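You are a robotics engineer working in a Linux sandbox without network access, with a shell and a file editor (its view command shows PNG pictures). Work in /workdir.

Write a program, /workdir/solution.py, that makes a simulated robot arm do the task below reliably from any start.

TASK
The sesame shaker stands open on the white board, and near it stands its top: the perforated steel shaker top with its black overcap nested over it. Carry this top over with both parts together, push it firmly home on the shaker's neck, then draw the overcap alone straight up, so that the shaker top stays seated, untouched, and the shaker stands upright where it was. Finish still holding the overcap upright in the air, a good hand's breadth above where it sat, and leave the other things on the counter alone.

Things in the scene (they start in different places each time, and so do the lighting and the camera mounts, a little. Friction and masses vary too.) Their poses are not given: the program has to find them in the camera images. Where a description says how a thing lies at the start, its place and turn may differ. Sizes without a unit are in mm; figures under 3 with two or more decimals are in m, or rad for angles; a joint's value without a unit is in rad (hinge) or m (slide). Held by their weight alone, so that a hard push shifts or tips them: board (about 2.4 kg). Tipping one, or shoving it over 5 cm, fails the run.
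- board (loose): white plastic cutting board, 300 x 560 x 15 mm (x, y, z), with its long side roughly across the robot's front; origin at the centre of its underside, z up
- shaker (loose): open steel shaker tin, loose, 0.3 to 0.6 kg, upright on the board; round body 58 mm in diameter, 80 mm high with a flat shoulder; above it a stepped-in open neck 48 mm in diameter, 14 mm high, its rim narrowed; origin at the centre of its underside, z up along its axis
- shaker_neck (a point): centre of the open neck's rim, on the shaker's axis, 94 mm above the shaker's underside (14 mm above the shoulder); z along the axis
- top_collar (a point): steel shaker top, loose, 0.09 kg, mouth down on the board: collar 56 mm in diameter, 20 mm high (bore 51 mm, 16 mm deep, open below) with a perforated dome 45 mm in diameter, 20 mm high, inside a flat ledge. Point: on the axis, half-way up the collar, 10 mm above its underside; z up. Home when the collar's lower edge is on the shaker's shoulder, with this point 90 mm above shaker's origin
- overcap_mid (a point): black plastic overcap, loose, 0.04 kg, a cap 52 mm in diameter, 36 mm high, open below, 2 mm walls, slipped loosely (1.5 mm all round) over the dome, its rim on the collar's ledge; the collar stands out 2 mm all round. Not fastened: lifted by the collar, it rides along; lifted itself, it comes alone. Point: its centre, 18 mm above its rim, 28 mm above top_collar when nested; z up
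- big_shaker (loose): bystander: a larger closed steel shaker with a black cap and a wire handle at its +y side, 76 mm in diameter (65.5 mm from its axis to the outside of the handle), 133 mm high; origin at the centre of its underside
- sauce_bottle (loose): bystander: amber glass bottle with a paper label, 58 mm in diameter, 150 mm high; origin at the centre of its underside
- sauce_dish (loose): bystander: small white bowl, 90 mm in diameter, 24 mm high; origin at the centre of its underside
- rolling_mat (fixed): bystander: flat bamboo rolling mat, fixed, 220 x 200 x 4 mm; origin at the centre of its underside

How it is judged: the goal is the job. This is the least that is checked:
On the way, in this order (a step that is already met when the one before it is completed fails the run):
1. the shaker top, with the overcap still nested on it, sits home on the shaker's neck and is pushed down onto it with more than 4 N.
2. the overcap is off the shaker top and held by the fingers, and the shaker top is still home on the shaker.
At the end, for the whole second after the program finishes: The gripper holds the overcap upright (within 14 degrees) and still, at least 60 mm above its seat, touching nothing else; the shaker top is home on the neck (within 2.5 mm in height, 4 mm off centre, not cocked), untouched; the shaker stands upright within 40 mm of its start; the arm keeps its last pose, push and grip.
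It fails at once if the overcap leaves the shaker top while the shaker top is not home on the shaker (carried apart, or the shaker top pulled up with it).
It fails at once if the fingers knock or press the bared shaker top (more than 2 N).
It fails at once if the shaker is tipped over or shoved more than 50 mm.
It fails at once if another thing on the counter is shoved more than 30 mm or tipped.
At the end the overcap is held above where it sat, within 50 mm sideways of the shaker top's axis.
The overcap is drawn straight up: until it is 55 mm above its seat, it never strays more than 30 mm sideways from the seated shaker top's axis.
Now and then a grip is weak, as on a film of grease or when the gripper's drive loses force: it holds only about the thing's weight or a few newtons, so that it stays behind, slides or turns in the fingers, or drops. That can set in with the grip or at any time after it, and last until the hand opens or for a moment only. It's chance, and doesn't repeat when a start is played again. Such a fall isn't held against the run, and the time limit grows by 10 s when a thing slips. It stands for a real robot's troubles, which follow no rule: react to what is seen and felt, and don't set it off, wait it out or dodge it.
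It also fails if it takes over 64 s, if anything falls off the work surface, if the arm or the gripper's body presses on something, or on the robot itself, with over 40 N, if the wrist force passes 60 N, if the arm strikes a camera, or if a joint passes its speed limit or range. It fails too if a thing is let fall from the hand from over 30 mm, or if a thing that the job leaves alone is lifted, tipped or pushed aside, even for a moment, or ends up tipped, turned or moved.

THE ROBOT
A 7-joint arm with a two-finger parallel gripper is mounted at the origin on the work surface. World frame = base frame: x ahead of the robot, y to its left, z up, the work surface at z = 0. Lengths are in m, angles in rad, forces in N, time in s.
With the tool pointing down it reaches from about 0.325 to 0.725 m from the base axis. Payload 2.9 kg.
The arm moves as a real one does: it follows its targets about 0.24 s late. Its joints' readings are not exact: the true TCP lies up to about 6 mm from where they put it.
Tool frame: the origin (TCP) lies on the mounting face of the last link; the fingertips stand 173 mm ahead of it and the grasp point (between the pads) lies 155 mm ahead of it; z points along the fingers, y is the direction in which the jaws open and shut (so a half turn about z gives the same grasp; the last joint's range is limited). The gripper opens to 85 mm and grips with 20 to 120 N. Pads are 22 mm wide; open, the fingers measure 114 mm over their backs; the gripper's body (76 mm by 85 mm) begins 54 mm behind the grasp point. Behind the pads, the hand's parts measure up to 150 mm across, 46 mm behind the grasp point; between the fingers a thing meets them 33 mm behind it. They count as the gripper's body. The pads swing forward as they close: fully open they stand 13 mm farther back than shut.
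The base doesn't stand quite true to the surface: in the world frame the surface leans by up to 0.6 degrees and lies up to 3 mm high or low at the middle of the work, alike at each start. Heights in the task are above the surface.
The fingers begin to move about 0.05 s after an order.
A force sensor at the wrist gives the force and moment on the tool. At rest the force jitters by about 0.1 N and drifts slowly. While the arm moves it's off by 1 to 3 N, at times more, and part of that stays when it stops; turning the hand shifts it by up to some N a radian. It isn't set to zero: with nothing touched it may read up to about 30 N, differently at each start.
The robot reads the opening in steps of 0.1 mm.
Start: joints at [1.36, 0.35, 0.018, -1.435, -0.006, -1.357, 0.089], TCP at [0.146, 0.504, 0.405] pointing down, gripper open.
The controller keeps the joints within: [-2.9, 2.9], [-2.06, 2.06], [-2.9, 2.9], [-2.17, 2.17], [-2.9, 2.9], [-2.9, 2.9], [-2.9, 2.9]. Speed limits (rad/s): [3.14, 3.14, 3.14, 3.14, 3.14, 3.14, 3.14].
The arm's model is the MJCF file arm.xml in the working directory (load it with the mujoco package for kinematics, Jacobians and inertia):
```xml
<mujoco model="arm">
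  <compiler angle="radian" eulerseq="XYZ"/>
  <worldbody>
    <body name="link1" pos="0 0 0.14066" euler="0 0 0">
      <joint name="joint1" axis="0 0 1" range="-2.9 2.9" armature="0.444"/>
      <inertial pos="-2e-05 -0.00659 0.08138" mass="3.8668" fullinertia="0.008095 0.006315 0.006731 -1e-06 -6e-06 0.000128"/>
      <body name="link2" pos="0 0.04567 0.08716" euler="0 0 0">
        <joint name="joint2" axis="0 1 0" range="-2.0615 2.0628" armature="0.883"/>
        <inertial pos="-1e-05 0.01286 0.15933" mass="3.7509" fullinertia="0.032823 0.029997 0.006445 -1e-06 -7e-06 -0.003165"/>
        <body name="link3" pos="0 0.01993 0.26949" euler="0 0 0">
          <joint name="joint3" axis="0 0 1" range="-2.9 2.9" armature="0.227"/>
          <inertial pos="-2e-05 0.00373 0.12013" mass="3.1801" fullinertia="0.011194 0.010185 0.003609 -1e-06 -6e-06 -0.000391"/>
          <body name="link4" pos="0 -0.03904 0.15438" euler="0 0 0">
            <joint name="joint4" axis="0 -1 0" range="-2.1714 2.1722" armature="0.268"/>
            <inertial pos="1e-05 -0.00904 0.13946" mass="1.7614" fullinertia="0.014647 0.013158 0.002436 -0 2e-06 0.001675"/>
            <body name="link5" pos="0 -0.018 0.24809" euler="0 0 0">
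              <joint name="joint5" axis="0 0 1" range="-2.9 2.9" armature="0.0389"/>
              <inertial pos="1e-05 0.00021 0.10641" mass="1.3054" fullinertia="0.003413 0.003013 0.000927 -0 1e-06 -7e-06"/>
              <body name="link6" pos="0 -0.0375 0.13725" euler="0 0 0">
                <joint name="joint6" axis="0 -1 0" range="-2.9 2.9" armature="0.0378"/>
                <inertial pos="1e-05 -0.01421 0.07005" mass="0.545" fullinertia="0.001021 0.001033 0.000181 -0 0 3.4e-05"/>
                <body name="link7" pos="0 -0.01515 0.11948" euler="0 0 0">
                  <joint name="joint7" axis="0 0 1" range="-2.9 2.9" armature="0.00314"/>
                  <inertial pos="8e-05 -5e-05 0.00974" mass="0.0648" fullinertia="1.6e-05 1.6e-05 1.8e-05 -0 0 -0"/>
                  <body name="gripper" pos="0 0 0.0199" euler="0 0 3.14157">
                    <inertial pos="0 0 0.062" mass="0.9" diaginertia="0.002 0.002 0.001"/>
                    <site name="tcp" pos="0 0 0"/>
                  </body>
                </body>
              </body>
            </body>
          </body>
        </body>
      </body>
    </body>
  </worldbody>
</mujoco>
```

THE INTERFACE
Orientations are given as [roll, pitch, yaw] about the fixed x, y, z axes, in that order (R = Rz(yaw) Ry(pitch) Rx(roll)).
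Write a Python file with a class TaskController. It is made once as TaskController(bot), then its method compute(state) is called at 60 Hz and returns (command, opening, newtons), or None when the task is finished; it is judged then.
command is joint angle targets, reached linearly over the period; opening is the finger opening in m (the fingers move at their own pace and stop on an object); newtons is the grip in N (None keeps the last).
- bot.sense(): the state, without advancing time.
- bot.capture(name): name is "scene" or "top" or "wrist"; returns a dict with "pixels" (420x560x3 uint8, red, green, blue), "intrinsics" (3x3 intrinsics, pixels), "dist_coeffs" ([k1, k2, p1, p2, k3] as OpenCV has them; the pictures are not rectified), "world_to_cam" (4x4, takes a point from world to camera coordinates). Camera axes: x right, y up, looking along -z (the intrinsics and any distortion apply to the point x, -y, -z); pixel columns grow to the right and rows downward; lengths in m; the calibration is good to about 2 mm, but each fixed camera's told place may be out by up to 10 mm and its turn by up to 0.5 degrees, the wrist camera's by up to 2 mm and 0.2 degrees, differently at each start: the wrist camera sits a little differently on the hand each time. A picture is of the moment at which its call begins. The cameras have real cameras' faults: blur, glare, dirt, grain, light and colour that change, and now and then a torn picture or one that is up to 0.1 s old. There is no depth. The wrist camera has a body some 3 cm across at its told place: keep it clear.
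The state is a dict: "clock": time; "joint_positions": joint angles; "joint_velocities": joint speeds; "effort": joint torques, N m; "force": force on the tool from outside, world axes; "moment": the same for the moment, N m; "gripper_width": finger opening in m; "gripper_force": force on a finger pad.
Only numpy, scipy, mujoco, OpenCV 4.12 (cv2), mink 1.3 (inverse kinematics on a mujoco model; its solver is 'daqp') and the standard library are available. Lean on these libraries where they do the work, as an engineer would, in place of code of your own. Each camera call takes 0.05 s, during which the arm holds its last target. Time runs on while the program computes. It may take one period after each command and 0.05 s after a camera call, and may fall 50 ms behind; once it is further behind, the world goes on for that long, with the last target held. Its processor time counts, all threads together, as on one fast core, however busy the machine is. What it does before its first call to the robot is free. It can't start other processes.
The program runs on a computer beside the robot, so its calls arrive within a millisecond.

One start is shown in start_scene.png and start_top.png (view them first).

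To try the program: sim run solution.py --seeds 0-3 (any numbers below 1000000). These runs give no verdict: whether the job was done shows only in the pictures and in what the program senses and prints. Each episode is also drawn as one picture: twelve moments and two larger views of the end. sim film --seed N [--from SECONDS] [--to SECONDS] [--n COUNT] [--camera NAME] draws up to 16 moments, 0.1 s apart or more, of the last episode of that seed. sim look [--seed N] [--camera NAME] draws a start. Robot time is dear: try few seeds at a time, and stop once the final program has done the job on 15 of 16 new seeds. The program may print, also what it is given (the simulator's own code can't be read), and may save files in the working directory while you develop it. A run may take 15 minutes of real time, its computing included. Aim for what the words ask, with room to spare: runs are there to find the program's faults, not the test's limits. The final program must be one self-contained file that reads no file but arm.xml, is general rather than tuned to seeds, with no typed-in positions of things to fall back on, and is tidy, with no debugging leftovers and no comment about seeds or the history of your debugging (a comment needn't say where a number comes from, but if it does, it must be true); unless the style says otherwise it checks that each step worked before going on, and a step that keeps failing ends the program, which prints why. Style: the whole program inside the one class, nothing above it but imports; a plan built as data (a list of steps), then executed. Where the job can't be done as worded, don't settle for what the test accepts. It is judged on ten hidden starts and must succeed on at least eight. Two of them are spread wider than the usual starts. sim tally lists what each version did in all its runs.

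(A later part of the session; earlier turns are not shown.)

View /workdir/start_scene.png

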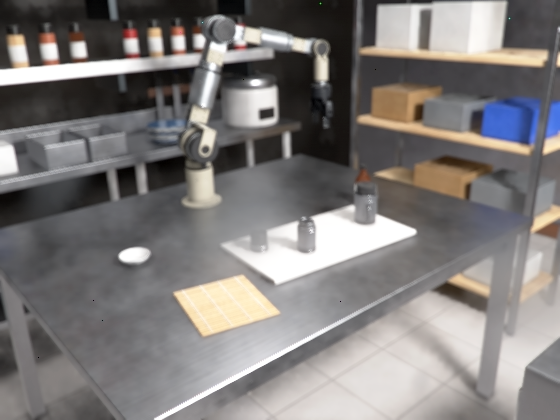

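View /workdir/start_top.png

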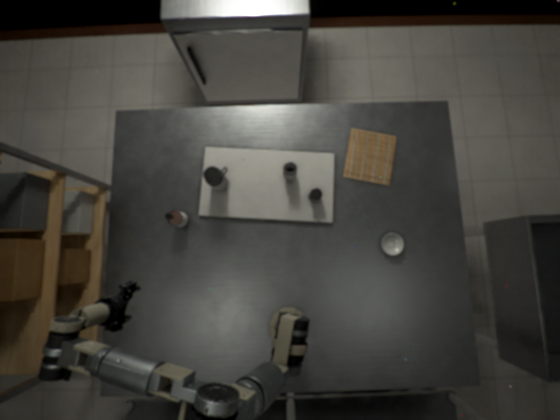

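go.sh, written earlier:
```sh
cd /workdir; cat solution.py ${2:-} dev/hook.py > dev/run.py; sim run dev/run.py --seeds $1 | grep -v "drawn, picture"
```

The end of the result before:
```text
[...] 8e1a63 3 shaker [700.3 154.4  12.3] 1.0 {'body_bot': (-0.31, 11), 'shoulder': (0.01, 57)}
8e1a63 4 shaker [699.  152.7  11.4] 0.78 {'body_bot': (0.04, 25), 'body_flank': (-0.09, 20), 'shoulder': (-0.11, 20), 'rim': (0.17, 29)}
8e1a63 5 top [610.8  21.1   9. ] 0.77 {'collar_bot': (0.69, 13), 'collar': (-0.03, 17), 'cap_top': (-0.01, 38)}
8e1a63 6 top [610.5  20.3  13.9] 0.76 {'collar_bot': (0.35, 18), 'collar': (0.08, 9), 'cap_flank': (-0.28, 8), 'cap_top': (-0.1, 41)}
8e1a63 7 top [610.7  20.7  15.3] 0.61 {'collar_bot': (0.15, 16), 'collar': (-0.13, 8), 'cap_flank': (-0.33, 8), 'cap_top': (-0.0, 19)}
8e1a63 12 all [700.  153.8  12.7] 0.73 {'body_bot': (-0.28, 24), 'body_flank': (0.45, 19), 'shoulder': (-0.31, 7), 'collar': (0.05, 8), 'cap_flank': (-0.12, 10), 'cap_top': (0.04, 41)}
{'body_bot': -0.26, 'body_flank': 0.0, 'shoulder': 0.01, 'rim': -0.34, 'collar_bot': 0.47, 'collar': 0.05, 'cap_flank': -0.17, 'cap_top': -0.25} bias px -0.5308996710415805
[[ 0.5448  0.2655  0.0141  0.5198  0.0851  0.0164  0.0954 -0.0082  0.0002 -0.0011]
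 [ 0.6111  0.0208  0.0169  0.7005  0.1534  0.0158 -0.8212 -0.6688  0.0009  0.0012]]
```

```bash
cd /workdir; cp solution.py dev/v2.py; for g in 1.0 1.6 2.2; do python - <<E
s=open('dev/v2.py').read()
s=s.replace('''        slope = (self.sample(self.slopes(view, 0.7), lines) * normals[:, None]).sum(-1)
''','''        light = self.sample(cv2.GaussianBlur((view["grey"]+15)**$g, (0, 0), 0.7), lines)
        slope = np.gradient(light, 0.25, axis=1) / light.mean(1, keepdims=True) / $g
''')
open('solution.py','w').write(s)
E
echo gamma $g; python dev/cal.py | cut -c1-200; done
```

```text
gamma 1.0
682aef 3 shaker [519.7  84.6  12.7] 0.94 {'body_bot': (-0.24, 12), 'shoulder': (0.02, 56)}
682aef 4 shaker [518.7  83.6  12.8] 0.72 {'body_bot': (0.05, 22), 'body_flank': (0.08, 19), 'shoulder': (-0.25, 20), 'rim': (0.1, 25)}
682aef 5 top [544.9 265.2   9.6] 0.87 {'collar_bot': (0.16, 14), 'collar': (-0.2, 18), 'cap_top': (-0.06, 41)}
682aef 6 top [544.1 264.7  11.8] 0.86 {'collar_bot': (0.28, 25), 'collar': (-0.28, 17), 'cap_flank': (-0.46, 8), 'cap_top': (0.01, 41)}
682aef 7 top [544.5 265.   12.9] 0.74 {'collar_bot': (0.03, 22), 'collar': (0.15, 14), 'cap_flank': (-0.12, 10), 'cap_top': (-0.15, 19)}
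682aef 12 all [519.5  83.3  15.1] 0.76 {'body_bot': (-0.08, 22), 'body_flank': (-0.5, 19), 'shoulder': (0.66, 8), 'collar': (0.51, 15), 'cap_flank': (-0.1, 10), 'cap_top': (-0.02, 36)}
8e1a63 3 shaker [700.4 154.5  12.7] 1.0 {'body_bot': (-0.17, 11), 'shoulder': (0.02, 57)}
8e1a63 4 shaker [699.2 152.9  12.1] 0.79 {'body_bot': (0.02, 26), 'body_flank': (0.01, 19), 'shoulder': (-0.14, 20), 'rim': (0.15, 29)}
8e1a63 5 top [610.6  21.8  13.1] 0.86 {'collar_bot': (0.26, 15), 'collar': (-0.18, 17), 'cap_top': (0.02, 39)}
8e1a63 6 top [610.6  20.4  14.3] 0.8 {'collar_bot': (0.37, 20), 'collar': (-0.3, 9), 'cap_flank': (-0.19, 8), 'cap_top': (-0.0, 41)}
8e1a63 7 top [610.7  20.9  15.6] 0.63 {'collar_bot': (0.14, 16), 'collar': (-0.46, 10), 'cap_flank': (-0.36, 8), 'cap_top': (0.04, 19)}
8e1a63 12 all [700.4 154.   13.3] 0.76 {'body_bot': (-0.42, 23), 'body_flank': (0.36, 22), 'shoulder': (0.09, 6), 'collar': (0.27, 8), 'cap_flank': (0.08, 9), 'cap_top': (0.04, 41)}
{'body_bot': -0.48, 'body_flank': -0.03, 'shoulder': -0.16, 'rim': -0.34, 'collar_bot': 0.28, 'collar': -0.05, 'cap_flank': -0.12, 'cap_top': -0.2} bias px -0.335290985569855
[[ 0.5446  0.2653  0.014   0.5195  0.0848  0.0165  0.0059 -0.3583  0.0003 -0.0009]
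 [ 0.611   0.0205  0.0168  0.7002  0.1533  0.016  -0.7359 -1.0269  0.0012  0.0013]]
gamma 1.6
682aef 3 shaker [519.7  84.7  13.2] 0.94 {'body_bot': (-0.2, 11), 'shoulder': (0.02, 56)}
682aef 4 shaker [518.8  83.7  13.2] 0.73 {'body_bot': (0.07, 22), 'body_flank': (0.09, 20), 'shoulder': (-0.26, 20), 'rim': (0.05, 24)}
682aef 5 top [545.  265.4  10.9] 0.91 {'collar_bot': (0.08, 15), 'collar': (-0.13, 19), 'cap_top': (-0.06, 41)}
682aef 6 top [544.3 264.9  12.3] 0.89 {'collar_bot': (0.2, 24), 'collar': (-0.25, 18), 'cap_flank': (-0.33, 8), 'cap_top': (0.02, 41)}
682aef 7 top [544.7 265.2  13.2] 0.73 {'collar_bot': (0.03, 23), 'collar': (0.26, 14), 'cap_flank': (-0.1, 10), 'cap_top': (-0.2, 19)}
682aef 12 all [519.5  83.4  15.3] 0.77 {'body_bot': (-0.06, 22), 'body_flank': (-0.46, 19), 'shoulder': (0.63, 7), 'collar': (0.53, 16), 'cap_flank': (-0.11, 10), 'cap_top': (-0.01, 36)}
8e1a63 3 shaker [700.4 154.6  13.4] 1.0 {'body_bot': (-0.14, 11), 'shoulder': (0.0, 59)}
8e1a63 4 shaker [699.3 153.1  12.8] 0.77 {'body_bot': (0.05, 26), 'body_flank': (-0.01, 19), 'shoulder': (-0.18, 20), 'rim': (0.17, 29)}
8e1a63 5 top [610.5  22.   14.7] 0.88 {'collar_bot': (0.21, 14), 'collar': (-0.07, 20), 'cap_top': (-0.01, 41)}
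8e1a63 6 top [610.6  20.6  14.8] 0.8 {'collar_bot': (0.37, 20), 'collar': (-0.42, 10), 'cap_flank': (-0.21, 8), 'cap_top': (0.0, 41)}
8e1a63 7 top [610.8  21.1  15.9] 0.61 {'collar_bot': (0.13, 16), 'collar': (-0.47, 11), 'cap_flank': (-0.37, 8), 'cap_top': (0.08, 19)}
8e1a63 12 all [700.5 154.1  13.6] 0.76 {'body_bot': (-0.43, 23), 'body_flank': (0.29, 20), 'shoulder': (-0.56, 7), 'collar': (0.26, 7), 'cap_flank': (0.08, 9), 'cap_top': (0.02, 40)}
{'body_bot': -0.52, 'body_flank': -0.08, 'shoulder': -0.23, 'rim': -0.29, 'collar_bot': 0.19, 'collar': -0.02, 'cap_flank': -0.14, 'cap_top': -0.2} bias px -0.2231457745271978
[[ 0.5448  0.2655  0.0142  0.5196  0.085   0.0165  0.0728 -0.1766  0.0004 -0.001 ]
 [ 0.611   0.0207  0.0169  0.7002  0.1535  0.016  -0.6699 -0.8776  0.0013  0.0012]]
gamma 2.2
682aef 3 shaker [519.7  84.7  13.6] 0.96 {'body_bot': (-0.14, 10), 'shoulder': (0.01, 56)}
682aef 4 shaker [518.9  83.8  13.4] 0.72 {'body_bot': (0.01, 22), 'body_flank': (0.07, 20), 'shoulder': (-0.19, 20), 'rim': (0.06, 24)}
682aef 5 top [545.  265.5  12.1] 0.91 {'collar_bot': (0.11, 15), 'collar': (-0.08, 20), 'cap_top': (-0.05, 41)}
682aef 6 top [544.5 265.   12.8] 0.86 {'collar_bot': (0.23, 25), 'collar': (-0.11, 19), 'cap_flank': (-0.32, 8), 'cap_top': (0.01, 41)}
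682aef 7 top [544.8 265.3  13.4] 0.76 {'collar_bot': (0.0, 21), 'collar': (0.37, 15), 'cap_flank': (-0.13, 10), 'cap_top': (-0.17, 19)}
682aef 12 all [519.6  83.5  15.5] 0.77 {'body_bot': (-0.03, 22), 'body_flank': (-0.46, 19), 'shoulder': (0.68, 8), 'collar': (0.67, 13), 'cap_flank': (-0.09, 10), 'cap_top': (0.01, 36)}
8e1a63 3 shaker [700.4 154.6  13.9] 1.0 {'body_bot': (-0.01, 11), 'shoulder': (0.03, 59)}
8e1a63 4 shaker [699.5 153.3  13.5] 0.8 {'body_bot': (0.03, 26), 'body_flank': (0.01, 19), 'shoulder': (-0.22, 20), 'rim': (0.1, 25)}
8e1a63 5 top [610.4  22.2  15.9] 0.9 {'collar_bot': (0.14, 13), 'collar': (0.01, 21), 'cap_top': (-0.03, 41)}
8e1a63 6 top [610.7  20.8  15.2] 0.77 {'collar_bot': (0.36, 20), 'collar': (-0.52, 10), 'cap_flank': (-0.25, 8), 'cap_top': (-0.04, 41)}
8e1a63 7 top [610.8  21.3  16.1] 0.64 {'collar_bot': (0.18, 18), 'collar': (-0.26, 10), 'cap_flank': (-0.31, 8), 'cap_top': (0.07, 18)}
8e1a63 12 all [700.7 154.2  14. ] 0.77 {'body_bot': (-0.44, 23), 'body_flank': (0.3, 20), 'shoulder': (0.03, 8), 'collar': (0.29, 7), 'cap_flank': (0.16, 9), 'cap_top': (0.06, 41)}
{'body_bot': -0.55, 'body_flank': -0.1, 'shoulder': -0.26, 'rim': -0.2, 'collar_bot': 0.16, 'collar': -0.0, 'cap_flank': -0.17, 'cap_top': -0.2} bias px -0.13056747915983904
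[[ 0.5449  0.2656  0.0142  0.5196  0.0851  0.0164  0.1378 -0.1004  0.0003 -0.0011]
 [ 0.611   0.0209  0.017   0.7003  0.1537  0.0162 -0.5745 -0.7122  0.0014  0.0012]]
```

```bash
cd /workdir; cp dev/v2.py solution.py; cat > dev/ed.py <<'E'
def edit(*pairs):
    s=open('/workdir/solution.py').read()
    for a,b in pairs:
        if isinstance(a,tuple):
            i=s.index(a[0]); j=s.index(a[1],i); s=s[:i]+b+s[j:]
        else:
            assert s.count(a)==1,(s.count(a),a); s=s.replace(a,b)
    open('/workdir/solution.py','w').write(s)
E
PYTHONPATH=dev python - <<'E'
from ed import edit
edit((('        "top": [(0.0278','        "big shaker"'),'''        "top": [(0.028, 0.0, 0.019), (0.0257, 0.020, 0.0545)],
        "overcap": [(0.0257, 0.0, 0.0345)],
        "shaker": [(0.0286, 0.0, 0.079), (0.0232, 0.080, 0.094)],
        "closed shaker": [(0.0286, 0.0, 0.079), (0.028, 0.080, 0.099)],
'''),
('''        slope = (self.sample(self.slopes(view, 0.7), lines) * normals[:, None]).sum(-1)
''','''        light = self.sample(view["light"], lines)
        slope = np.gradient(light, offsets, axis=1) / light.mean(1, keepdims=True)
'''),
("peak / (peak + 0.03)","peak / (peak + 0.066)"),
(('        view = {"grey"','                "eye"'),'''        smooth = cv2.GaussianBlur(grey, (0, 0), 2.0)
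        gradient = np.dstack([cv2.Sobel(smooth, -1, 1, 0), cv2.Sobel(smooth, -1, 0, 1)]) / 8
        view = {"slopes": gradient / (smooth + 15)[..., None],
                "light": cv2.GaussianBlur((grey + 15) ** 2.2, (0, 0), 0.7),  # gamma would shift the edges
                "free": np.ones(grey.shape, np.float32),
'''),
(('    @staticmethod\n    def slopes','    def edge_match'),''),
('self.sample(self.slopes(view, 2.0), pixels)','self.sample(view["slopes"], pixels) * self.sample(view["free"], pixels)[..., None]'),
(('    def slide(self','    def home'),'''    def slide(self):
        """How far the overcap is seen to have slid down in the fingers since they closed."""
        tcp, axes = self.tool()
        place, views = tcp + axes @ self.overcap_held, self.looks()
        fits = [self.fit(views, "overcap", place - self.UP * drop, self.UP[None]) for drop in (0.0, 0.007, 0.014, 0.022)]
        now, support = max(fits, key=lambda result: result[1])
        self.note("slide", [(round((place[2] - p[2]) * 1e3, 1), round(s, 2)) for p, s in fits])
        return place[2] - (now if support > max(fits[0][1] + 0.25, 0.5) else fits[0][0])[2]

'''),
(('        slide = self.slide("top")\n        if abs(slide) > 0.003 or','            raise self.Fault("the grip on the collar'),'''        if self.slide() > 0.004 or not self.firm():
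            yield from self.set_back(start[2])
'''),
(('        slide = self.slide("overcap")','            raise self.Fault("the grip on the overcap'),'''        if self.slide() > 0.004 or not self.firm():
            yield from self.set_back(start[2])
'''),
('''        slide = self.slide("top")
        if abs(slide) > 0.003:
''','''        slide = self.slide()
        if 0.004 < slide < 0.012:
'''),
('''                above = home + self.UP * (self.NECK + 0.006)
''','''                above = np.r_[home[:2], self.tool()[0][2] + 0.005]
'''),
("height < self.NECK - 0.005","height < self.NECK - 0.004"),
(('    def set_back','    def lost'),'''    def set_back(self, height):
        """Lower the held thing to where it was picked up, or until it lands, and let go."""
        yield from self.holding(self.lower(height + 0.035, 0.08), self.lower(height + 0.001, 0.02, 4.0), self.wait(0.3))
        yield from self.release()

'''),
(('    def lower','    def wait'),'''    def lower(self, height, speed, limit=8.0):
        """Go straight down to `height`; stop short and return False on meeting something."""
        zero = self.force()
        for _ in self.move(np.r_[self.pose[:2], min(height, self.pose[2])], speed=speed):
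            if self.force(3)[2] - zero[2] > limit:
                self.pose[2] = self.tool()[0][2] + 0.001
                yield from self.track()
                return False
            yield
        return True

'''),
('''            yield from self.lower(spot[2], 0.07)
''','''            self.require((yield from self.lower(spot[2], 0.07)), "the hand met something on the way down")
'''),
(('        place, support = self.fit(self.looks(), name, self.places[name], np.eye(3)[:2])','    def release(self'),'''        views, level = self.looks(), np.eye(3)[:2]
        place, support = self.fit(views, name, self.places[name], level)
        self.note("gripped", name, support, axes.T @ (place - tcp), place - self.places[name], self.state["gripper_width"], self.state["gripper_force"])
        if support < self.SEEN:
            place = self.places[name]
        self.held = axes.T @ (place - tcp)
        overcap, _ = self.fit(views, "overcap", place + self.UP * self.COLLAR * (name == "top"), level)
        self.overcap_held = axes.T @ (overcap - tcp)

'''),
("        self.held = None  # place of the gripped thing in the tool frame\n","        self.held, self.overcap_held = None, None  # places of the gripped thing and the overcap, tool frame\n"),
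)
E
bash dev/go.sh 10-13
```

```text
seed 10: ran (31.9 s, 1.88 s of it while the program computed)
  peaks (forces smoothed over 0.04 s; joint_speed as a share of its limit): {'wrist_N': 11.74, 'joint_speed': 0.51}
  printed:
    /workdir/dev/run.py:592: RuntimeWarning: invalid value encountered in divide
      slope = np.gradient(light, offsets, axis=1) / light.mean(1, keepdims=True)
    0.00 == find board
    0.10 board 0.6769616842144986 [0.588 0.07  0.015] [0.   0.   0.25]
    0.10 == survey
    5.66 [[0.85, 0.22, 0.33, 0.27], [0.7, 0.22, 0.26, 0.29], [0.56, 0.21, 0.19, 0.32]]
    5.66 {'top': array([0.5447, 0.2563, 0.0146]), 'shaker': array([0.6511, 0.1837, 0.0136]), 'big shaker': array([ 0.7062, -0.0988,  0.0139])} {'top': 2.339819269551188, 'shaker': 0.7750429027445913}
    5.66 == measure shaker
    9.57 measured shaker 0.7547169811320755 [0.6501 0.182  0.0134] [-0.0009 -0.0017 -0.0001]
    9.57 == measure top
    13.37 measured top 0.8404255319148937 [0.5438 0.2532 0.0143] [-0.0009 -0.0031 -0.0003]
    13.37 == grip collar
    15.57 gripped top 0.48484848484848486 [0.0034 0.0001 0.1796] [-0.0018  0.0029  0.    ] 0.054079999999999996 52.757386551238596
    15.57 == lift top
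    16.45 slide [(-0.3, 0.81), (0.7, 0.58), (12.1, 0.15), (24.4, 0.15)]
    16.45 == carry top
    19.43 == push home
    19.43 slide [(-4.7, 0.61), (7.3, 0.23), (17.1, 0.28), (28.5, 0.32)]
    21.40 pushed 0.013973159824173631 [ 0.0005 -0.0002  0.014 ] [ 1.187  10.3224 15.5159]
    25.18 pushed 0.0014385412666853004 [0.0018 0.0018 0.0014] [ 0.7853 10.95   17.3255]
    25.67 == release collar
    27.08 seated 0.5416666666666666 [-0.0026 -0.      0.0019] [-0.0007  0.0018  0.0833]
    27.08 == measure overcap
    27.08 == grip overcap
    27.73 gripped overcap 0.3409090909090909 [ 0.001  -0.0005  0.1785] [-0.0019 -0.0006  0.    ] 0.051376 36.50720181874931
    27.73 == draw overcap
    30.40 slide [(-1.5, 0.35), (5.5, 0.17), (19.5, 0.2), (26.0, 0.13)]
    30.40 == check result
    30.55 result 0.7735849056603774 [-0.0015  0.0025  0.0052]
    Done: the top is home and the overcap is held above it.
    saved 7ef1b5
seed 11: ran (29.78 s, 1.92 s of it while the program computed)
  peaks (forces smoothed over 0.04 s; joint_speed as a share of its limit): {'wrist_N': 16.58, 'joint_speed': 0.34}
  printed:
    /workdir/dev/run.py:592: RuntimeWarning: invalid value encountered in divide
      slope = np.gradient(light, offsets, axis=1) / light.mean(1, keepdims=True)
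    0.00 == find board
    0.10 board 0.5357214939565537 [0.516 0.094 0.015] [0.   0.   0.25]
    0.10 == survey
    5.69 [[0.68, 0.37, 0.39, 0.39], [0.8, 0.43, 0.29, 0.34], [0.76, 0.31, 0.29, 0.24]]
    5.69 {'top': array([ 0.5189, -0.0525,  0.0166]), 'shaker': array([0.4579, 0.205 , 0.0136]), 'big shaker': array([0.4485, 0.0741, 0.0131])} {'top': -0.3508587376850745, 'shaker': 1.020941898450805}
    5.69 == measure shaker
    9.75 measured shaker 0.6981132075471698 [0.4578 0.2057 0.0148] [-0.      0.0007  0.0013]
    9.75 == measure top
    13.20 measured top 0.9840425531914894 [ 0.5201 -0.0518  0.0175] [0.0012 0.0007 0.0009]
    13.20 == grip collar
    15.33 gripped top 1.0 [ 0.0002 -0.0001  0.1796] [ 0.0003 -0.      0.    ] 0.054079999999999996 51.21678893454373
    15.33 == lift top
    16.22 slide [(-0.6, 0.78), (0.7, 0.7), (17.3, 0.42), (25.3, 0.53)]
    16.22 == carry top
    20.00 == push home
    20.00 slide [(0.6, 0.75), (0.6, 0.75), (9.3, 0.46), (25.6, 0.17)]
    23.13 pushed 0.0007067750793894878 [0.0001 0.0003 0.0007] [-7.4206  2.3218 12.9371]
    23.60 == release collar
    24.95 seated 0.6927083333333334 [-0.0011 -0.0005 -0.0022] [-0.0008 -0.0001  0.0785]
    24.95 == measure overcap
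    24.95 == grip overcap
    25.60 gripped overcap 0.9534883720930233 [ 0.0009 -0.0006  0.1782] [0.0002 0.0014 0.    ] 0.051376 36.467568293446675
    25.60 == draw overcap
    28.28 slide [(0.1, 0.93), (0.1, 0.93), (15.3, 0.25), (24.1, 0.17)]
    28.28 == check result
    28.43 result 0.5849056603773585 [-0.0001  0.0002 -0.0006]
    Done: the top is home and the overcap is held above it.
    saved ba9251
seed 12: ran (20.69 s, 4.21 s of it while the program computed)
  peaks (forces smoothed over 0.04 s; joint_speed as a share of its limit): {'wrist_N': 2.34, 'joint_speed': 0.41}
  printed:
    /workdir/dev/run.py:592: RuntimeWarning: invalid value encountered in divide
      slope = np.gradient(light, offsets, axis=1) / light.mean(1, keepdims=True)
    0.00 == find board
    0.10 board 0.485573933899759 [ 0.636 -0.05   0.015] [ 0.    0.   -0.15]
    0.10 == survey
    5.53 [[0.9, 0.37, 0.31, 0.33], [0.4, 0.38, 0.4, 0.3], [0.75, 0.28, 0.24, 0.26]]
    5.5 s, survey: no upright shaker on the board
    5.53 == survey
    10.22 [[0.88, 0.29, 0.37, 0.35], [0.42, 0.37, 0.3, 0.39], [0.75, 0.23, 0.26, 0.19]]
    10.2 s, survey: no upright top on the board
    10.22 == survey
    14.32 [[0.91, 0.3, 0.27, 0.33], [0.42, 0.33, 0.31, 0.35], [0.73, 0.29, 0.25, 0.25]]
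    14.3 s, survey: no upright shaker on the board
    14.32 == survey
    18.30 [[0.88, 0.32, 0.38, 0.33], [0.45, 0.32, 0.37, 0.39], [0.73, 0.24, 0.29, 0.29]]
    18.3 s, survey: the things on the board cannot be told apart
    Giving up: 'survey' keeps failing (the things on the board cannot be told apart).
    saved ce353a
seed 13: ran (26.78 s, 1.9 s of it while the program computed)
  peaks (forces smoothed over 0.04 s; joint_speed as a share of its limit): {'wrist_N': 16.96, 'joint_speed': 0.4}
  printed:
    /workdir/dev/run.py:592: RuntimeWarning: invalid value encountered in divide
      slope = np.gradient(light, offsets, axis=1) / light.mean(1, keepdims=True)
    0.00 == find board
    0.10 board 0.5816001514958964 [0.456 0.142 0.015] [0.  0.  0.3]
    0.10 == survey
    4.74 [[0.71, 0.34, 0.29, 0.23], [0.22, 0.63, 0.36, 0.26], [0.84, 0.13, 0.39, 0.19]]
    4.74 {'top': array([0.4861, 0.1733, 0.0154]), 'shaker': array([ 0.5131, -0.0413,  0.0219]), 'big shaker': array([0.3536, 0.2798, 0.013 ])} {'top': 0.5925355073863321, 'shaker': -0.38029346099196387}
    4.74 == measure shaker
    8.22 measured shaker 0.8846153846153846 [ 0.5155 -0.0458  0.0195] [ 0.0023 -0.0045 -0.0024]
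    8.22 == measure top
    11.32 measured top 0.776595744680851 [0.4856 0.1739 0.0163] [-0.0005  0.0005  0.0008]
    11.32 == grip collar
    13.42 gripped top 0.7 [0.0001 0.0002 0.1796] [ 0.0004 -0.0001  0.    ] 0.053975999999999996 51.117170322686434
    13.42 == lift top
    14.30 slide [(0.2, 0.85), (0.4, 0.84), (8.3, 0.18), (26.9, 0.18)]
    14.30 == carry top
    16.83 == push home
    16.83 slide [(0.6, 0.86), (0.6, 0.86), (17.8, 0.29), (20.1, 0.21)]
    20.13 pushed -0.0012054893896824015 [ 0.0002 -0.0001 -0.0012] [-1.7864 16.2632 20.0422]
    20.60 == release collar
    21.95 seated 0.7447916666666666 [ 0.0005 -0.0007  0.0008] [ 0.0011 -0.0009  0.0795]
    21.95 == measure overcap
    21.95 == grip overcap
    22.60 gripped overcap 0.7558139534883721 [-0.      0.0003  0.1784] [ 0.0005 -0.0001  0.    ] 0.05148 36.506245667114854
    22.60 == draw overcap
    25.28 slide [(0.1, 1.0), (0.1, 1.0), (11.6, 0.37), (24.1, 0.32)]
    25.28 == check result
    25.43 result 0.8584905660377359 [ 0.0008 -0.0003  0.0009]
    Done: the top is home and the overcap is held above it.
    saved 2a7451
4 run
```

```bash
cd /workdir; cat > dev/t5.py <<'E'
from off import *
sh,log=load(sys.argv[1])
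sheet([pic(view(sh[int(k)]),sc=1) for k in sys.argv[2:]],3)
E
python dev/t5.py ce353a 0 1 2 3 4 5; cp m.png m1.png; python dev/t2.py 7ef1b5 3
```

View /workdir/m1.png

View /workdir/m.png

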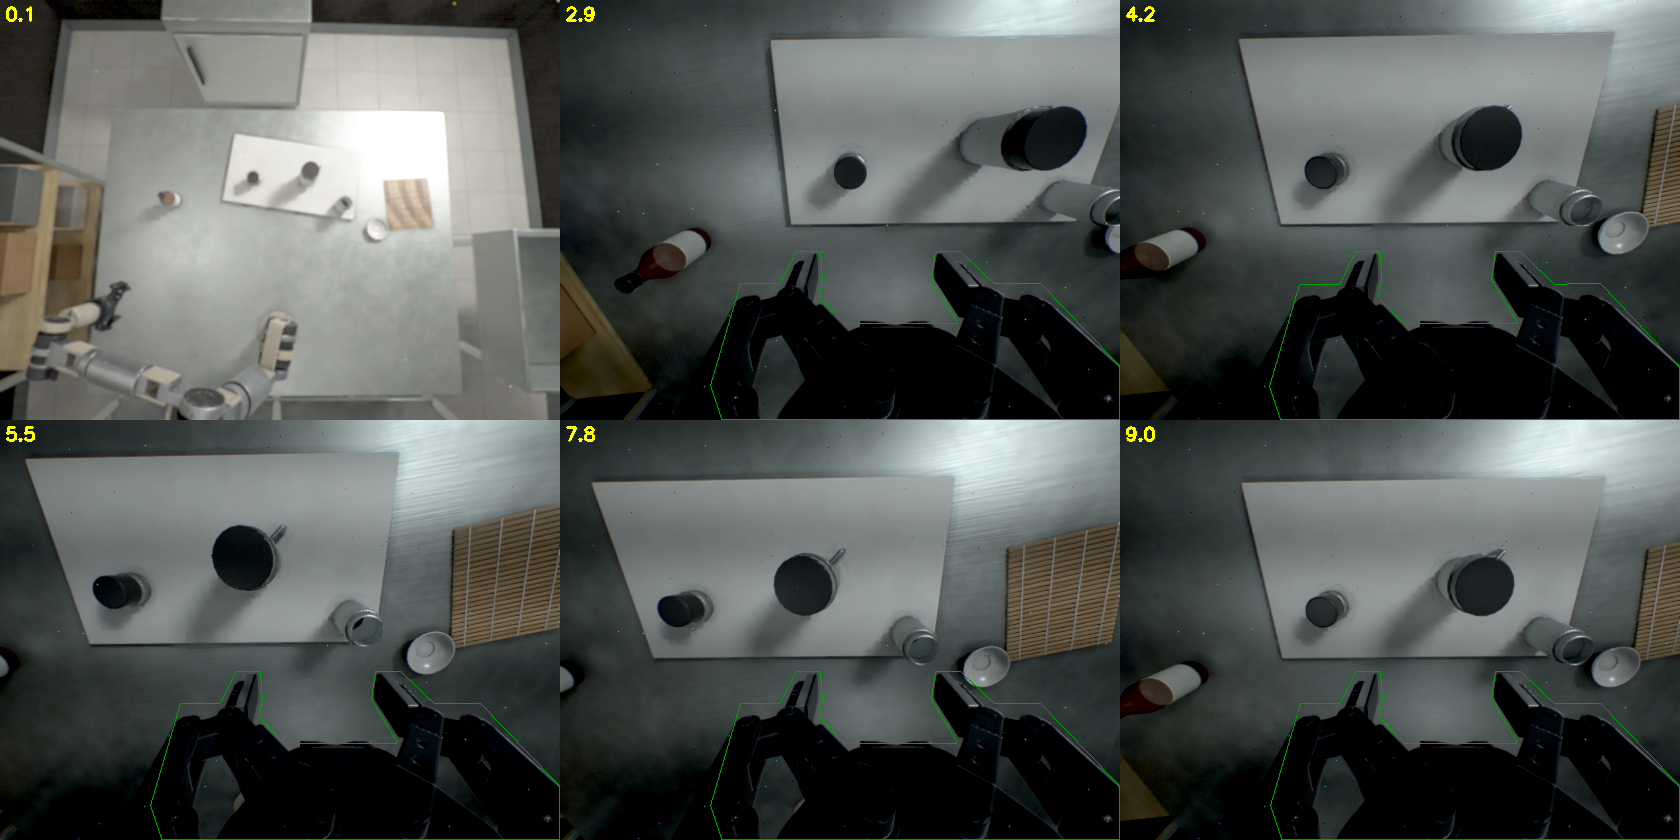

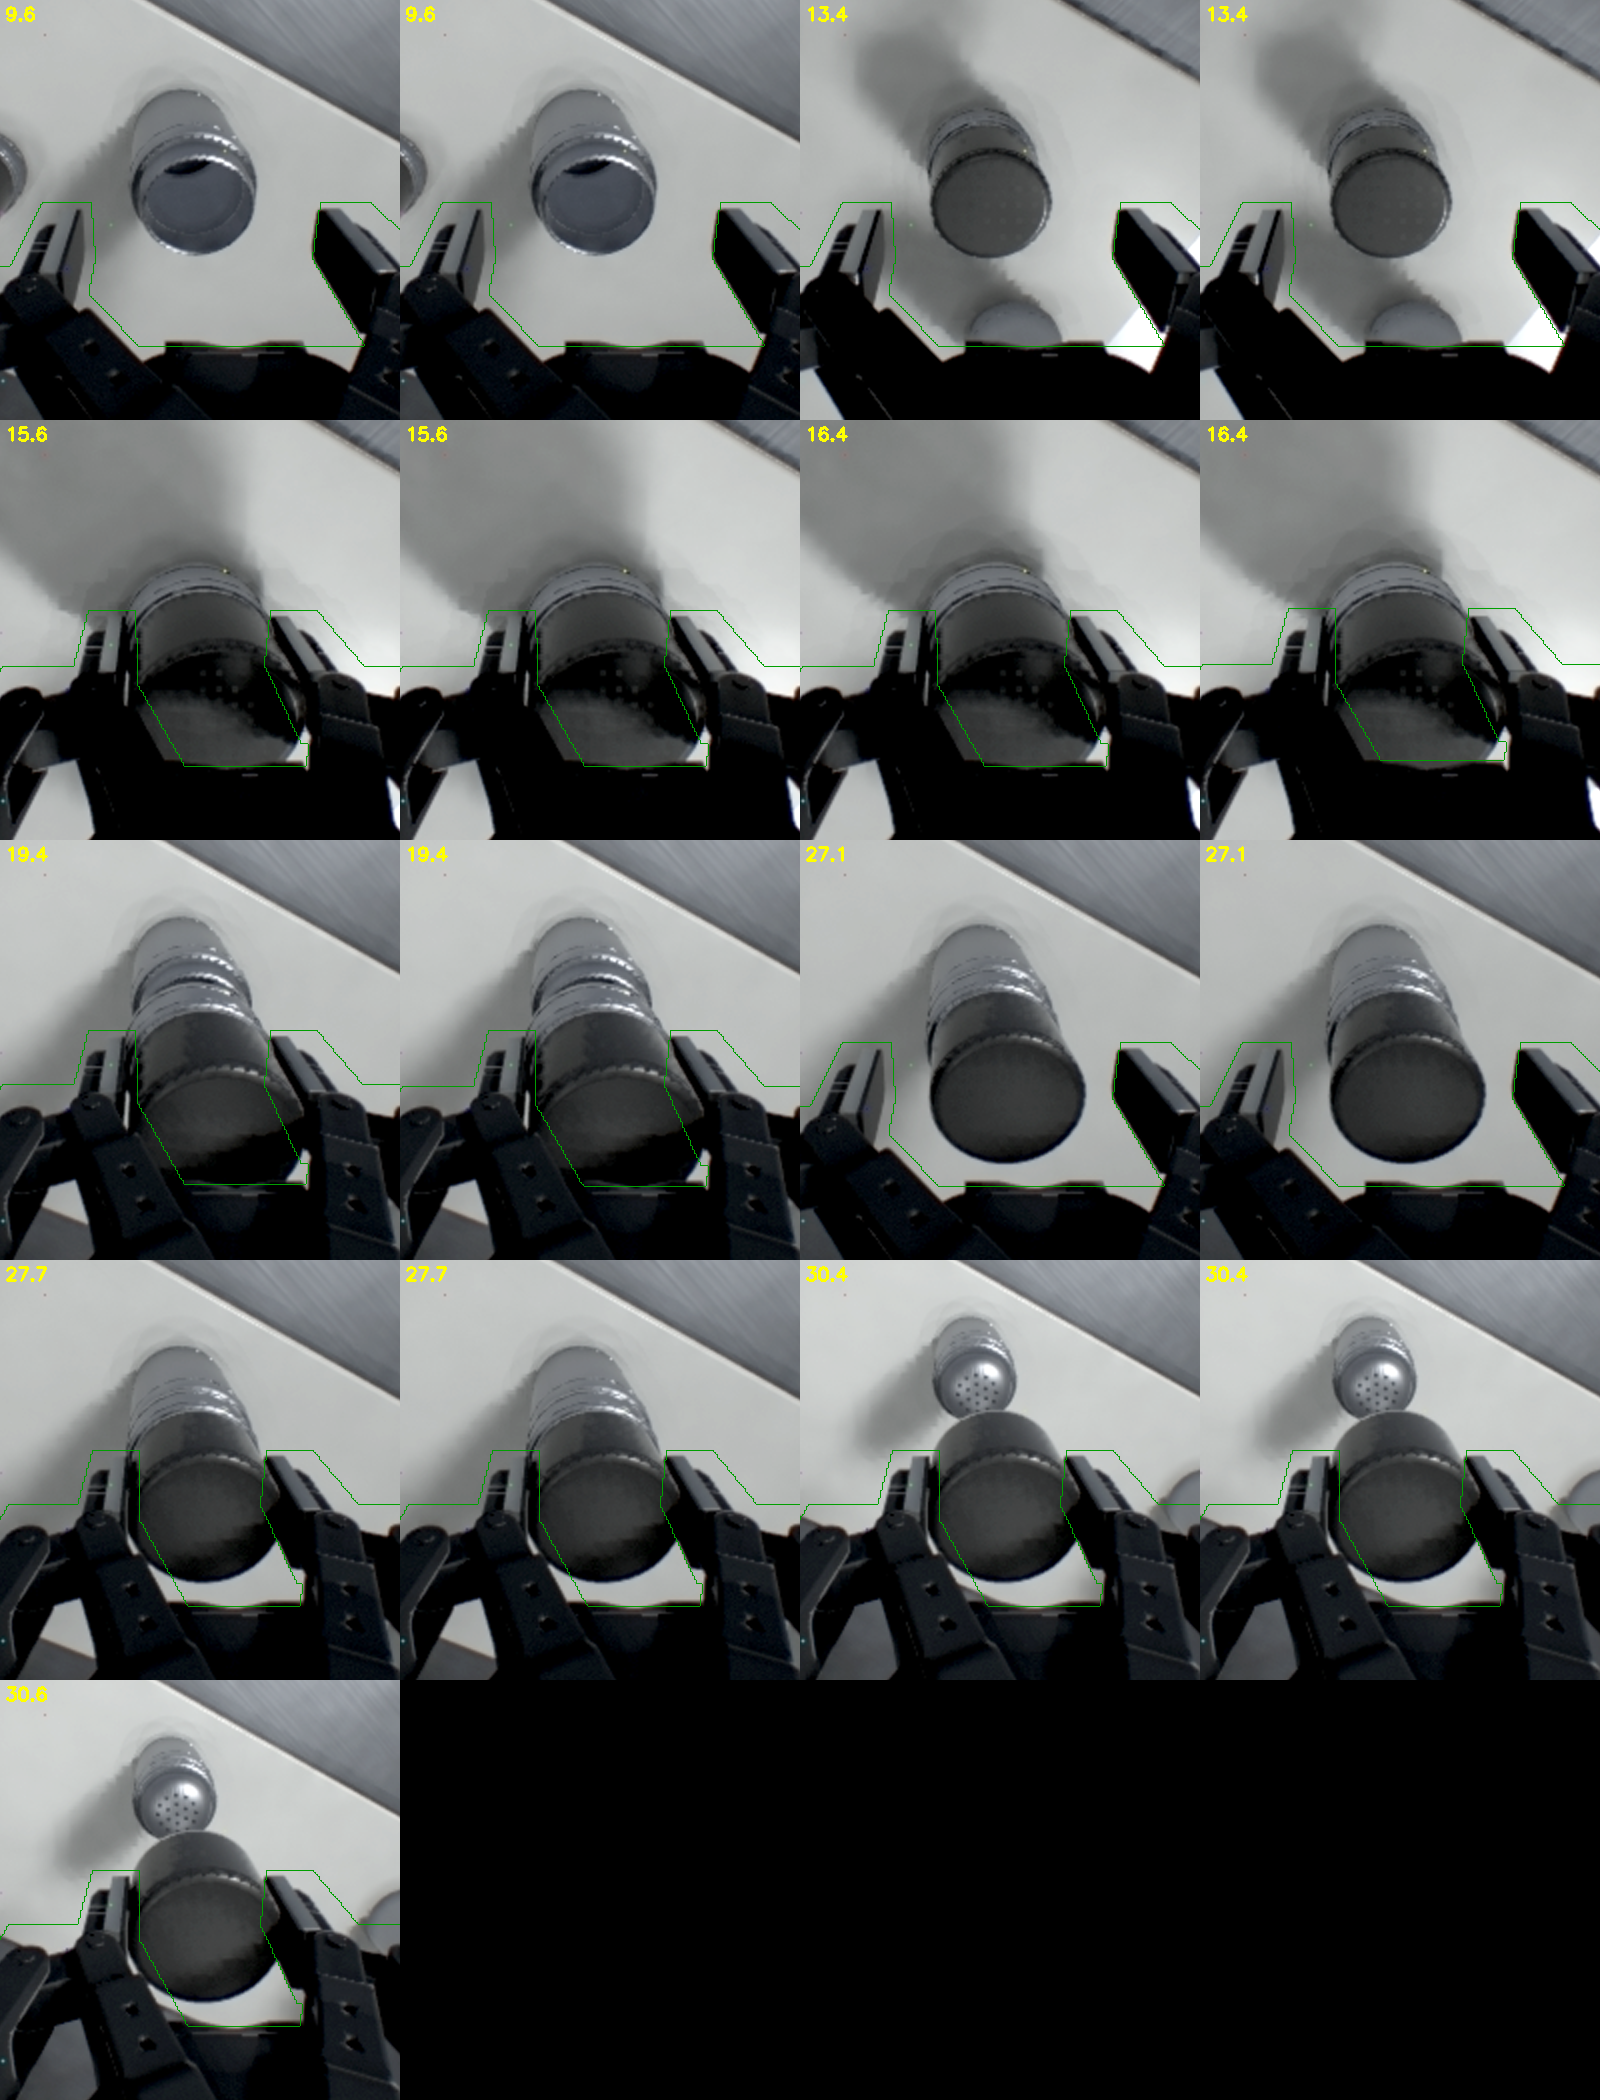

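```bash
cd /workdir; PYTHONPATH=dev python - <<'E'
from ed import edit
edit((('    def find_board','    def survey'),'''    def find_board(self):
        yield from self.wait(0.1)
        centres = self.grid(np.arange(0.3, 0.8, 0.012), np.arange(-0.35, 0.35, 0.012), [self.BOARD_TOP])
        match = self.fit_board([self.look("top")], centres, np.arange(-0.9, 0.91, 0.05))
        self.require(match > 0.25, "no board in the top picture")

'''),
(('        back = 0.08','        self.note([[round'),'''        back, heading = 0.08 - 0.03 * (self.faults["survey"] % 2), self.board_turn.as_rotvec()[2]
        spots = self.board + self.board_turn.apply(self.grid([-back], [0.15, 0.0, -0.15], [0.0]))
        views = []
        for spot in spots if self.pose[1] > self.board[1] else spots[::-1]:
            yield from self.move(np.r_[spot[:2], self.SURVEY_HEIGHT], heading, speed=0.4)
            yield from self.settle(0.001)
            views.append(self.look())
        for reach, step in ((0.06, 0.005), (0.006, 0.002)):
            around = np.arange(-reach, reach + step / 2, step)
            self.fit_board(views, self.board + self.grid(around, around, [0.0]),
                           self.board_turn.as_rotvec()[2] + 3 * around)
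        xs, ys = (np.arange(-half + 0.015, half - 0.01, 0.006) for half in self.BOARD_HALF)
        places = self.board + self.board_turn.apply(self.grid(xs, ys, [0.0]))
        names = ("top", "shaker", "big shaker")
        found = [self.search(views, name, places, 5, 0.04) for name in names]
'''),
("> 0.05 for a, b in","> 0.06 for a, b in"),
("support > 0.4, f\"no upright","support > 0.35, f\"no upright"),
('''        self.yaws = {name: self.clear_yaw(name) for name in ("top", "shaker")}
''','''        retries = self.faults["measure shaker"] + self.faults["measure top"]  # a new angle for each
        self.yaws["shaker"] = self.clear_yaw("shaker", heading + (0.0, 1.5, -1.5)[retries % 3])
        self.yaws["top"] = self.clear_yaw("top", self.yaws["shaker"])
'''),
('''        slide = self.slide()
        if 0.004 < slide < 0.012:
            self.held[2] += slide
''',''),
("height < self.NECK - 0.004","height < self.NECK - 0.003"),
('''        if self.slide() > 0.004 or not self.firm():
            yield from self.set_back(start[2])
            raise self.Fault("the grip on the collar''','''        if self.slide() > 0.005 or not self.firm():
            yield from self.set_back(start[2])
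            raise self.Fault("the grip on the collar'''),
("[-0.003, 0.003, 0.009]), 2)","[-0.003, 0.003, 0.009]), 3, 0.008)"),
(('        views, level = self.looks()','        self.overcap_held ='),'''        views = self.looks()
        place, support = self.fit(views, name, self.places[name], axes.T[1:2])  # the pads shift it along y only
        self.note("gripped", name, support, axes.T @ (place - tcp), place - self.places[name], self.state["gripper_width"], self.state["gripper_force"])
        self.held = axes.T @ (place - tcp)
        if support < self.SEEN or abs(self.held[1]) > 0.003:
            self.held[1] = 0.0
        overcap, _ = self.fit(views, "overcap", place + self.UP * self.COLLAR * (name == "top"), np.eye(3)[:2])
'''),
(('    def clear_yaw','    # Motion'),'''    def clear_yaw(self, name, preferred):
        """A yaw that keeps fingers and camera clear of the neighbours and of whatever stands
        beside the board, and that shows the thing against the board if it can."""
        place = self.places[name]
        others = [(self.places[other], radius)
                  for other, radius in (("top", 0.03), ("shaker", 0.03), ("big shaker", 0.055)) if other != name]
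        for axis, sign in itertools.product((0, 1), (1, -1)):
            beside = self.board_turn.inv().apply(place - self.board)
            beside[axis] = sign * (self.BOARD_HALF[axis] + 0.03)
            others.append((self.board + self.board_turn.apply(beside), 0.02))
        yaws = np.arctan2(place[1], place[0]) + np.linspace(-2.4, 2.4, 97)
        ahead = np.c_[np.cos(yaws), np.sin(yaws), 0 * yaws]
        room = np.full(len(yaws), 0.035)
        for index, (centre, radius) in enumerate(others):
            x, y = ahead @ (centre - place), np.cross(ahead, centre - place)[:, 2]
            gap = np.hypot(x, np.maximum(np.abs(y) - 0.057, 0.0))
            if name == "top" or index < 2:  # over the shaker, the camera passes above everything
                gap = np.minimum(gap, np.hypot(x - 0.084, y - 0.021))
            room = np.minimum(room, gap - 0.02 - radius)
        backdrop = np.maximum(self.off_board(place - 0.1 * ahead), 0.0) * (name == "shaker")
        return yaws[np.argmax(room - 0.25 * backdrop - 0.004 * np.abs(yaws - preferred))]

    def off_board(self, points):
        """How far points lie outside the board's outline; negative inside."""
        local = (points - self.board) @ self.board_turn.as_matrix()[:, :2]
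        return np.maximum(*np.moveaxis(np.abs(local) - self.BOARD_HALF, -1, 0))

'''),
('''    def silhouette(''','''    def against_board(self, view, points):
        """Where the board is the backdrop of points, so that the thing is the darker side."""
        rays = points - view["eye"]
        return self.off_board(view["eye"] + rays * (self.BOARD_TOP - view["eye"][2]) / rays[..., 2:]) < 0

    def fit_board(self, views, centres, headings):
        """Put the board at the centre and heading that match best; returns the match."""
        corners = np.array([[1, -1, 0], [1, 1, 0], [-1, 1, 0], [-1, -1, 0]]) * np.r_[self.BOARD_HALF, 0]
        sides = np.roll(corners, -1, 0) - corners
        points = np.concatenate([corners + u * sides for u in np.linspace(0.05, 0.95, 8)])
        tangents = np.tile(sides, (8, 1))
        turns = Rotation.from_euler("z", headings[:, None])
        scores = np.array([-sum(self.edge_match(view, centres[:, None] + turn.apply(points), turn.apply(tangents))
                                for view in views).mean(1) for turn in turns])
        heading, centre = np.unravel_index(scores.argmax(), scores.shape)
        self.board, self.board_turn = centres[centre], turns[int(heading)]
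        self.note("board", scores.max() / len(views), self.board, self.board_turn.as_rotvec())
        return scores.max() / len(views)

    def silhouette('''),
(('    def search','    def fit('),'''    def search(self, views, name, places, count, apart):
        """Fit the thing at the `count` most promising of `places`, at least `apart` from each other."""
        scores = np.zeros(len(places))
        for view in views:
            points, tangents, outer = self.silhouette(name, view["eye"] - places, 16)
            points += places[:, None]
            match = self.edge_match(view, points, tangents)
            match = np.where(self.against_board(view, points), match, np.abs(match))
            scores += (match * outer).sum(1) / outer.sum(1)
        found = []
        for _ in range(count):
            place = places[scores.argmax()]
            scores[np.linalg.norm(places - place, axis=1) < apart] = -np.inf
            found.append(self.fit(views, name, place))
        return found

'''),
('''/ light.mean(1, keepdims=True)
''','''/ (light.mean(1, keepdims=True) + 1.0)
        slope = np.where(self.against_board(view, points + place)[:, None], slope, np.abs(slope))
'''),
("The sharpest outward brightening within","The sharpest edge within"),
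)
E
cat > dev/t6.py <<'E'
from off import *
from scipy.spatial.transform import Rotation
def nop(*a,**k): return iter(())
C.move=C.settle=C.rise=nop; C.pose=np.array([0,1.,.4,0])
C.note=lambda *a: print('   ',*a) if a[0]!='board' or len(sys.argv)>2 else None
for f in sorted(glob.glob('data/r_%s*'%(sys.argv[1] if len(sys.argv)>1 else ''))):
    sh,log=pickle.load(open(f,'rb'))
    if f[7:13] in('682aef','8e1a63'): sh=sh[:4]
    print(f); it=iter(sh)
    def cap(n):
        c=next(it); C.state=c['st']; return c
    b.capture=cap; t=time.process_time()
    try: list(C.find_board()); list(C.survey())
    except C.Fault as e: print('FAULT',e)
    print('    t',round(time.process_time()-t,2))
E
OMP_NUM_THREADS=1 python dev/t6.py "" v
```

```text
data/r_2a7451.pkl
    board 0.5816001514958964 [0.456 0.142 0.015] [0.  0.  0.3]
    board 0.5552942047762032 [0.451 0.137 0.015] [0.   0.   0.33]
    board 0.5571241657172985 [0.453 0.135 0.015] [0.    0.    0.336]
    [[0.71, 0.37, 0.28, 0.3, 0.36], [0.63, 0.39, 0.29, 0.28, 0.27], [0.84, 0.4, 0.13, 0.25, 0.18]]
    {'top': array([0.4861, 0.1733, 0.0154]), 'shaker': array([ 0.513 , -0.0412,  0.0219]), 'big shaker': array([0.3536, 0.2798, 0.0129])} {'shaker': -0.08015415646770677, 'top': -0.4574724089074277}
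    t 3.78
data/r_682aef.pkl
    board 0.831229608598002 [0.564 0.082 0.015] [0. 0. 0.]
    board 0.6824984675145275 [0.554 0.077 0.015] [0.    0.    0.015]
    board 0.7037282465732163 [0.556 0.079 0.015] [0.    0.    0.021]
    [[0.76, 0.46, 0.32, 0.26, 0.25], [0.82, 0.4, 0.3, 0.24, 0.27], [0.63, 0.26, 0.26, 0.13, 0.23]]
    {'top': array([0.5459, 0.2645, 0.0153]), 'shaker': array([0.5197, 0.0851, 0.0156]), 'big shaker': array([ 0.4917, -0.0573,  0.0142])} {'shaker': 0.562407534606209, 'top': 0.5511485610843145}
    t 2.66
data/r_7ef1b5.pkl
    board 0.6769616842144986 [0.588 0.07  0.015] [0.   0.   0.25]
    board 0.7712546230600011 [0.588 0.07  0.015] [0.   0.   0.28]
    board 0.7848332173345693 [0.588 0.072 0.015] [0.    0.    0.286]
    [[0.86, 0.25, 0.33, 0.21, 0.36], [0.68, 0.35, 0.23, 0.25, 0.25], [0.56, 0.23, 0.21, 0.28, 0.24]]
    {'top': array([0.5447, 0.2563, 0.0146]), 'shaker': array([0.651 , 0.1837, 0.0136]), 'big shaker': array([ 0.7065, -0.0989,  0.0136])} {'shaker': 0.22504322726071158, 'top': -0.1601570237531741}
    t 2.69
data/r_8e1a63.pkl
    board 0.7367010308850387 [0.588 0.034 0.015] [ 0.   0.  -0.1]
    board 0.7667511598074791 [0.588 0.044 0.015] [ 0.   0.  -0.1]
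    board 0.7700308690167486 [0.588 0.044 0.015] [ 0.     0.    -0.094]
    [[0.66, 0.34, 0.28, 0.22, 0.31], [0.82, 0.47, 0.26, 0.36, 0.26], [0.67, 0.26, 0.19, 0.29, 0.23]]
    {'top': array([0.6112, 0.0223, 0.0171]), 'shaker': array([0.7006, 0.1548, 0.0159]), 'big shaker': array([ 0.5803, -0.0689,  0.0151])} {'shaker': -0.08258118177548018, 'top': 1.1864117390616369}
    t 2.56
data/r_ba9251.pkl
    board 0.5357214939565537 [0.516 0.094 0.015] [0.   0.   0.25]
    board 0.7129736052049559 [0.521 0.099 0.015] [0.    0.    0.235]
    board 0.7299977671920859 [0.521 0.101 0.015] [0.    0.    0.235]
    [[0.68, 0.38, 0.38, 0.27, 0.27], [0.8, 0.45, 0.33, 0.27, 0.31], [0.77, 0.31, 0.27, 0.28, 0.25]]
    {'top': array([ 0.5189, -0.0525,  0.0166]), 'shaker': array([0.4579, 0.205 , 0.0136]), 'big shaker': array([0.4485, 0.0741, 0.0131])} {'shaker': 0.9209732339075114, 'top': -0.2509101980596361}
    t 3.01
data/r_ce353a.pkl
    board 0.485573933899759 [ 0.636 -0.05   0.015] [ 0.    0.   -0.15]
    board 0.6249576660643577 [ 0.641 -0.055  0.015] [ 0.    0.   -0.15]
    board 0.6325738442011258 [ 0.641 -0.053  0.015] [ 0.     0.    -0.156]
    [[0.9, 0.35, 0.4, 0.33, 0.35], [0.38, 0.31, 0.29, 0.38, 0.34], [0.74, 0.28, 0.23, 0.42, 0.23]]
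FAULT no upright shaker on the board
    t 3.0
```

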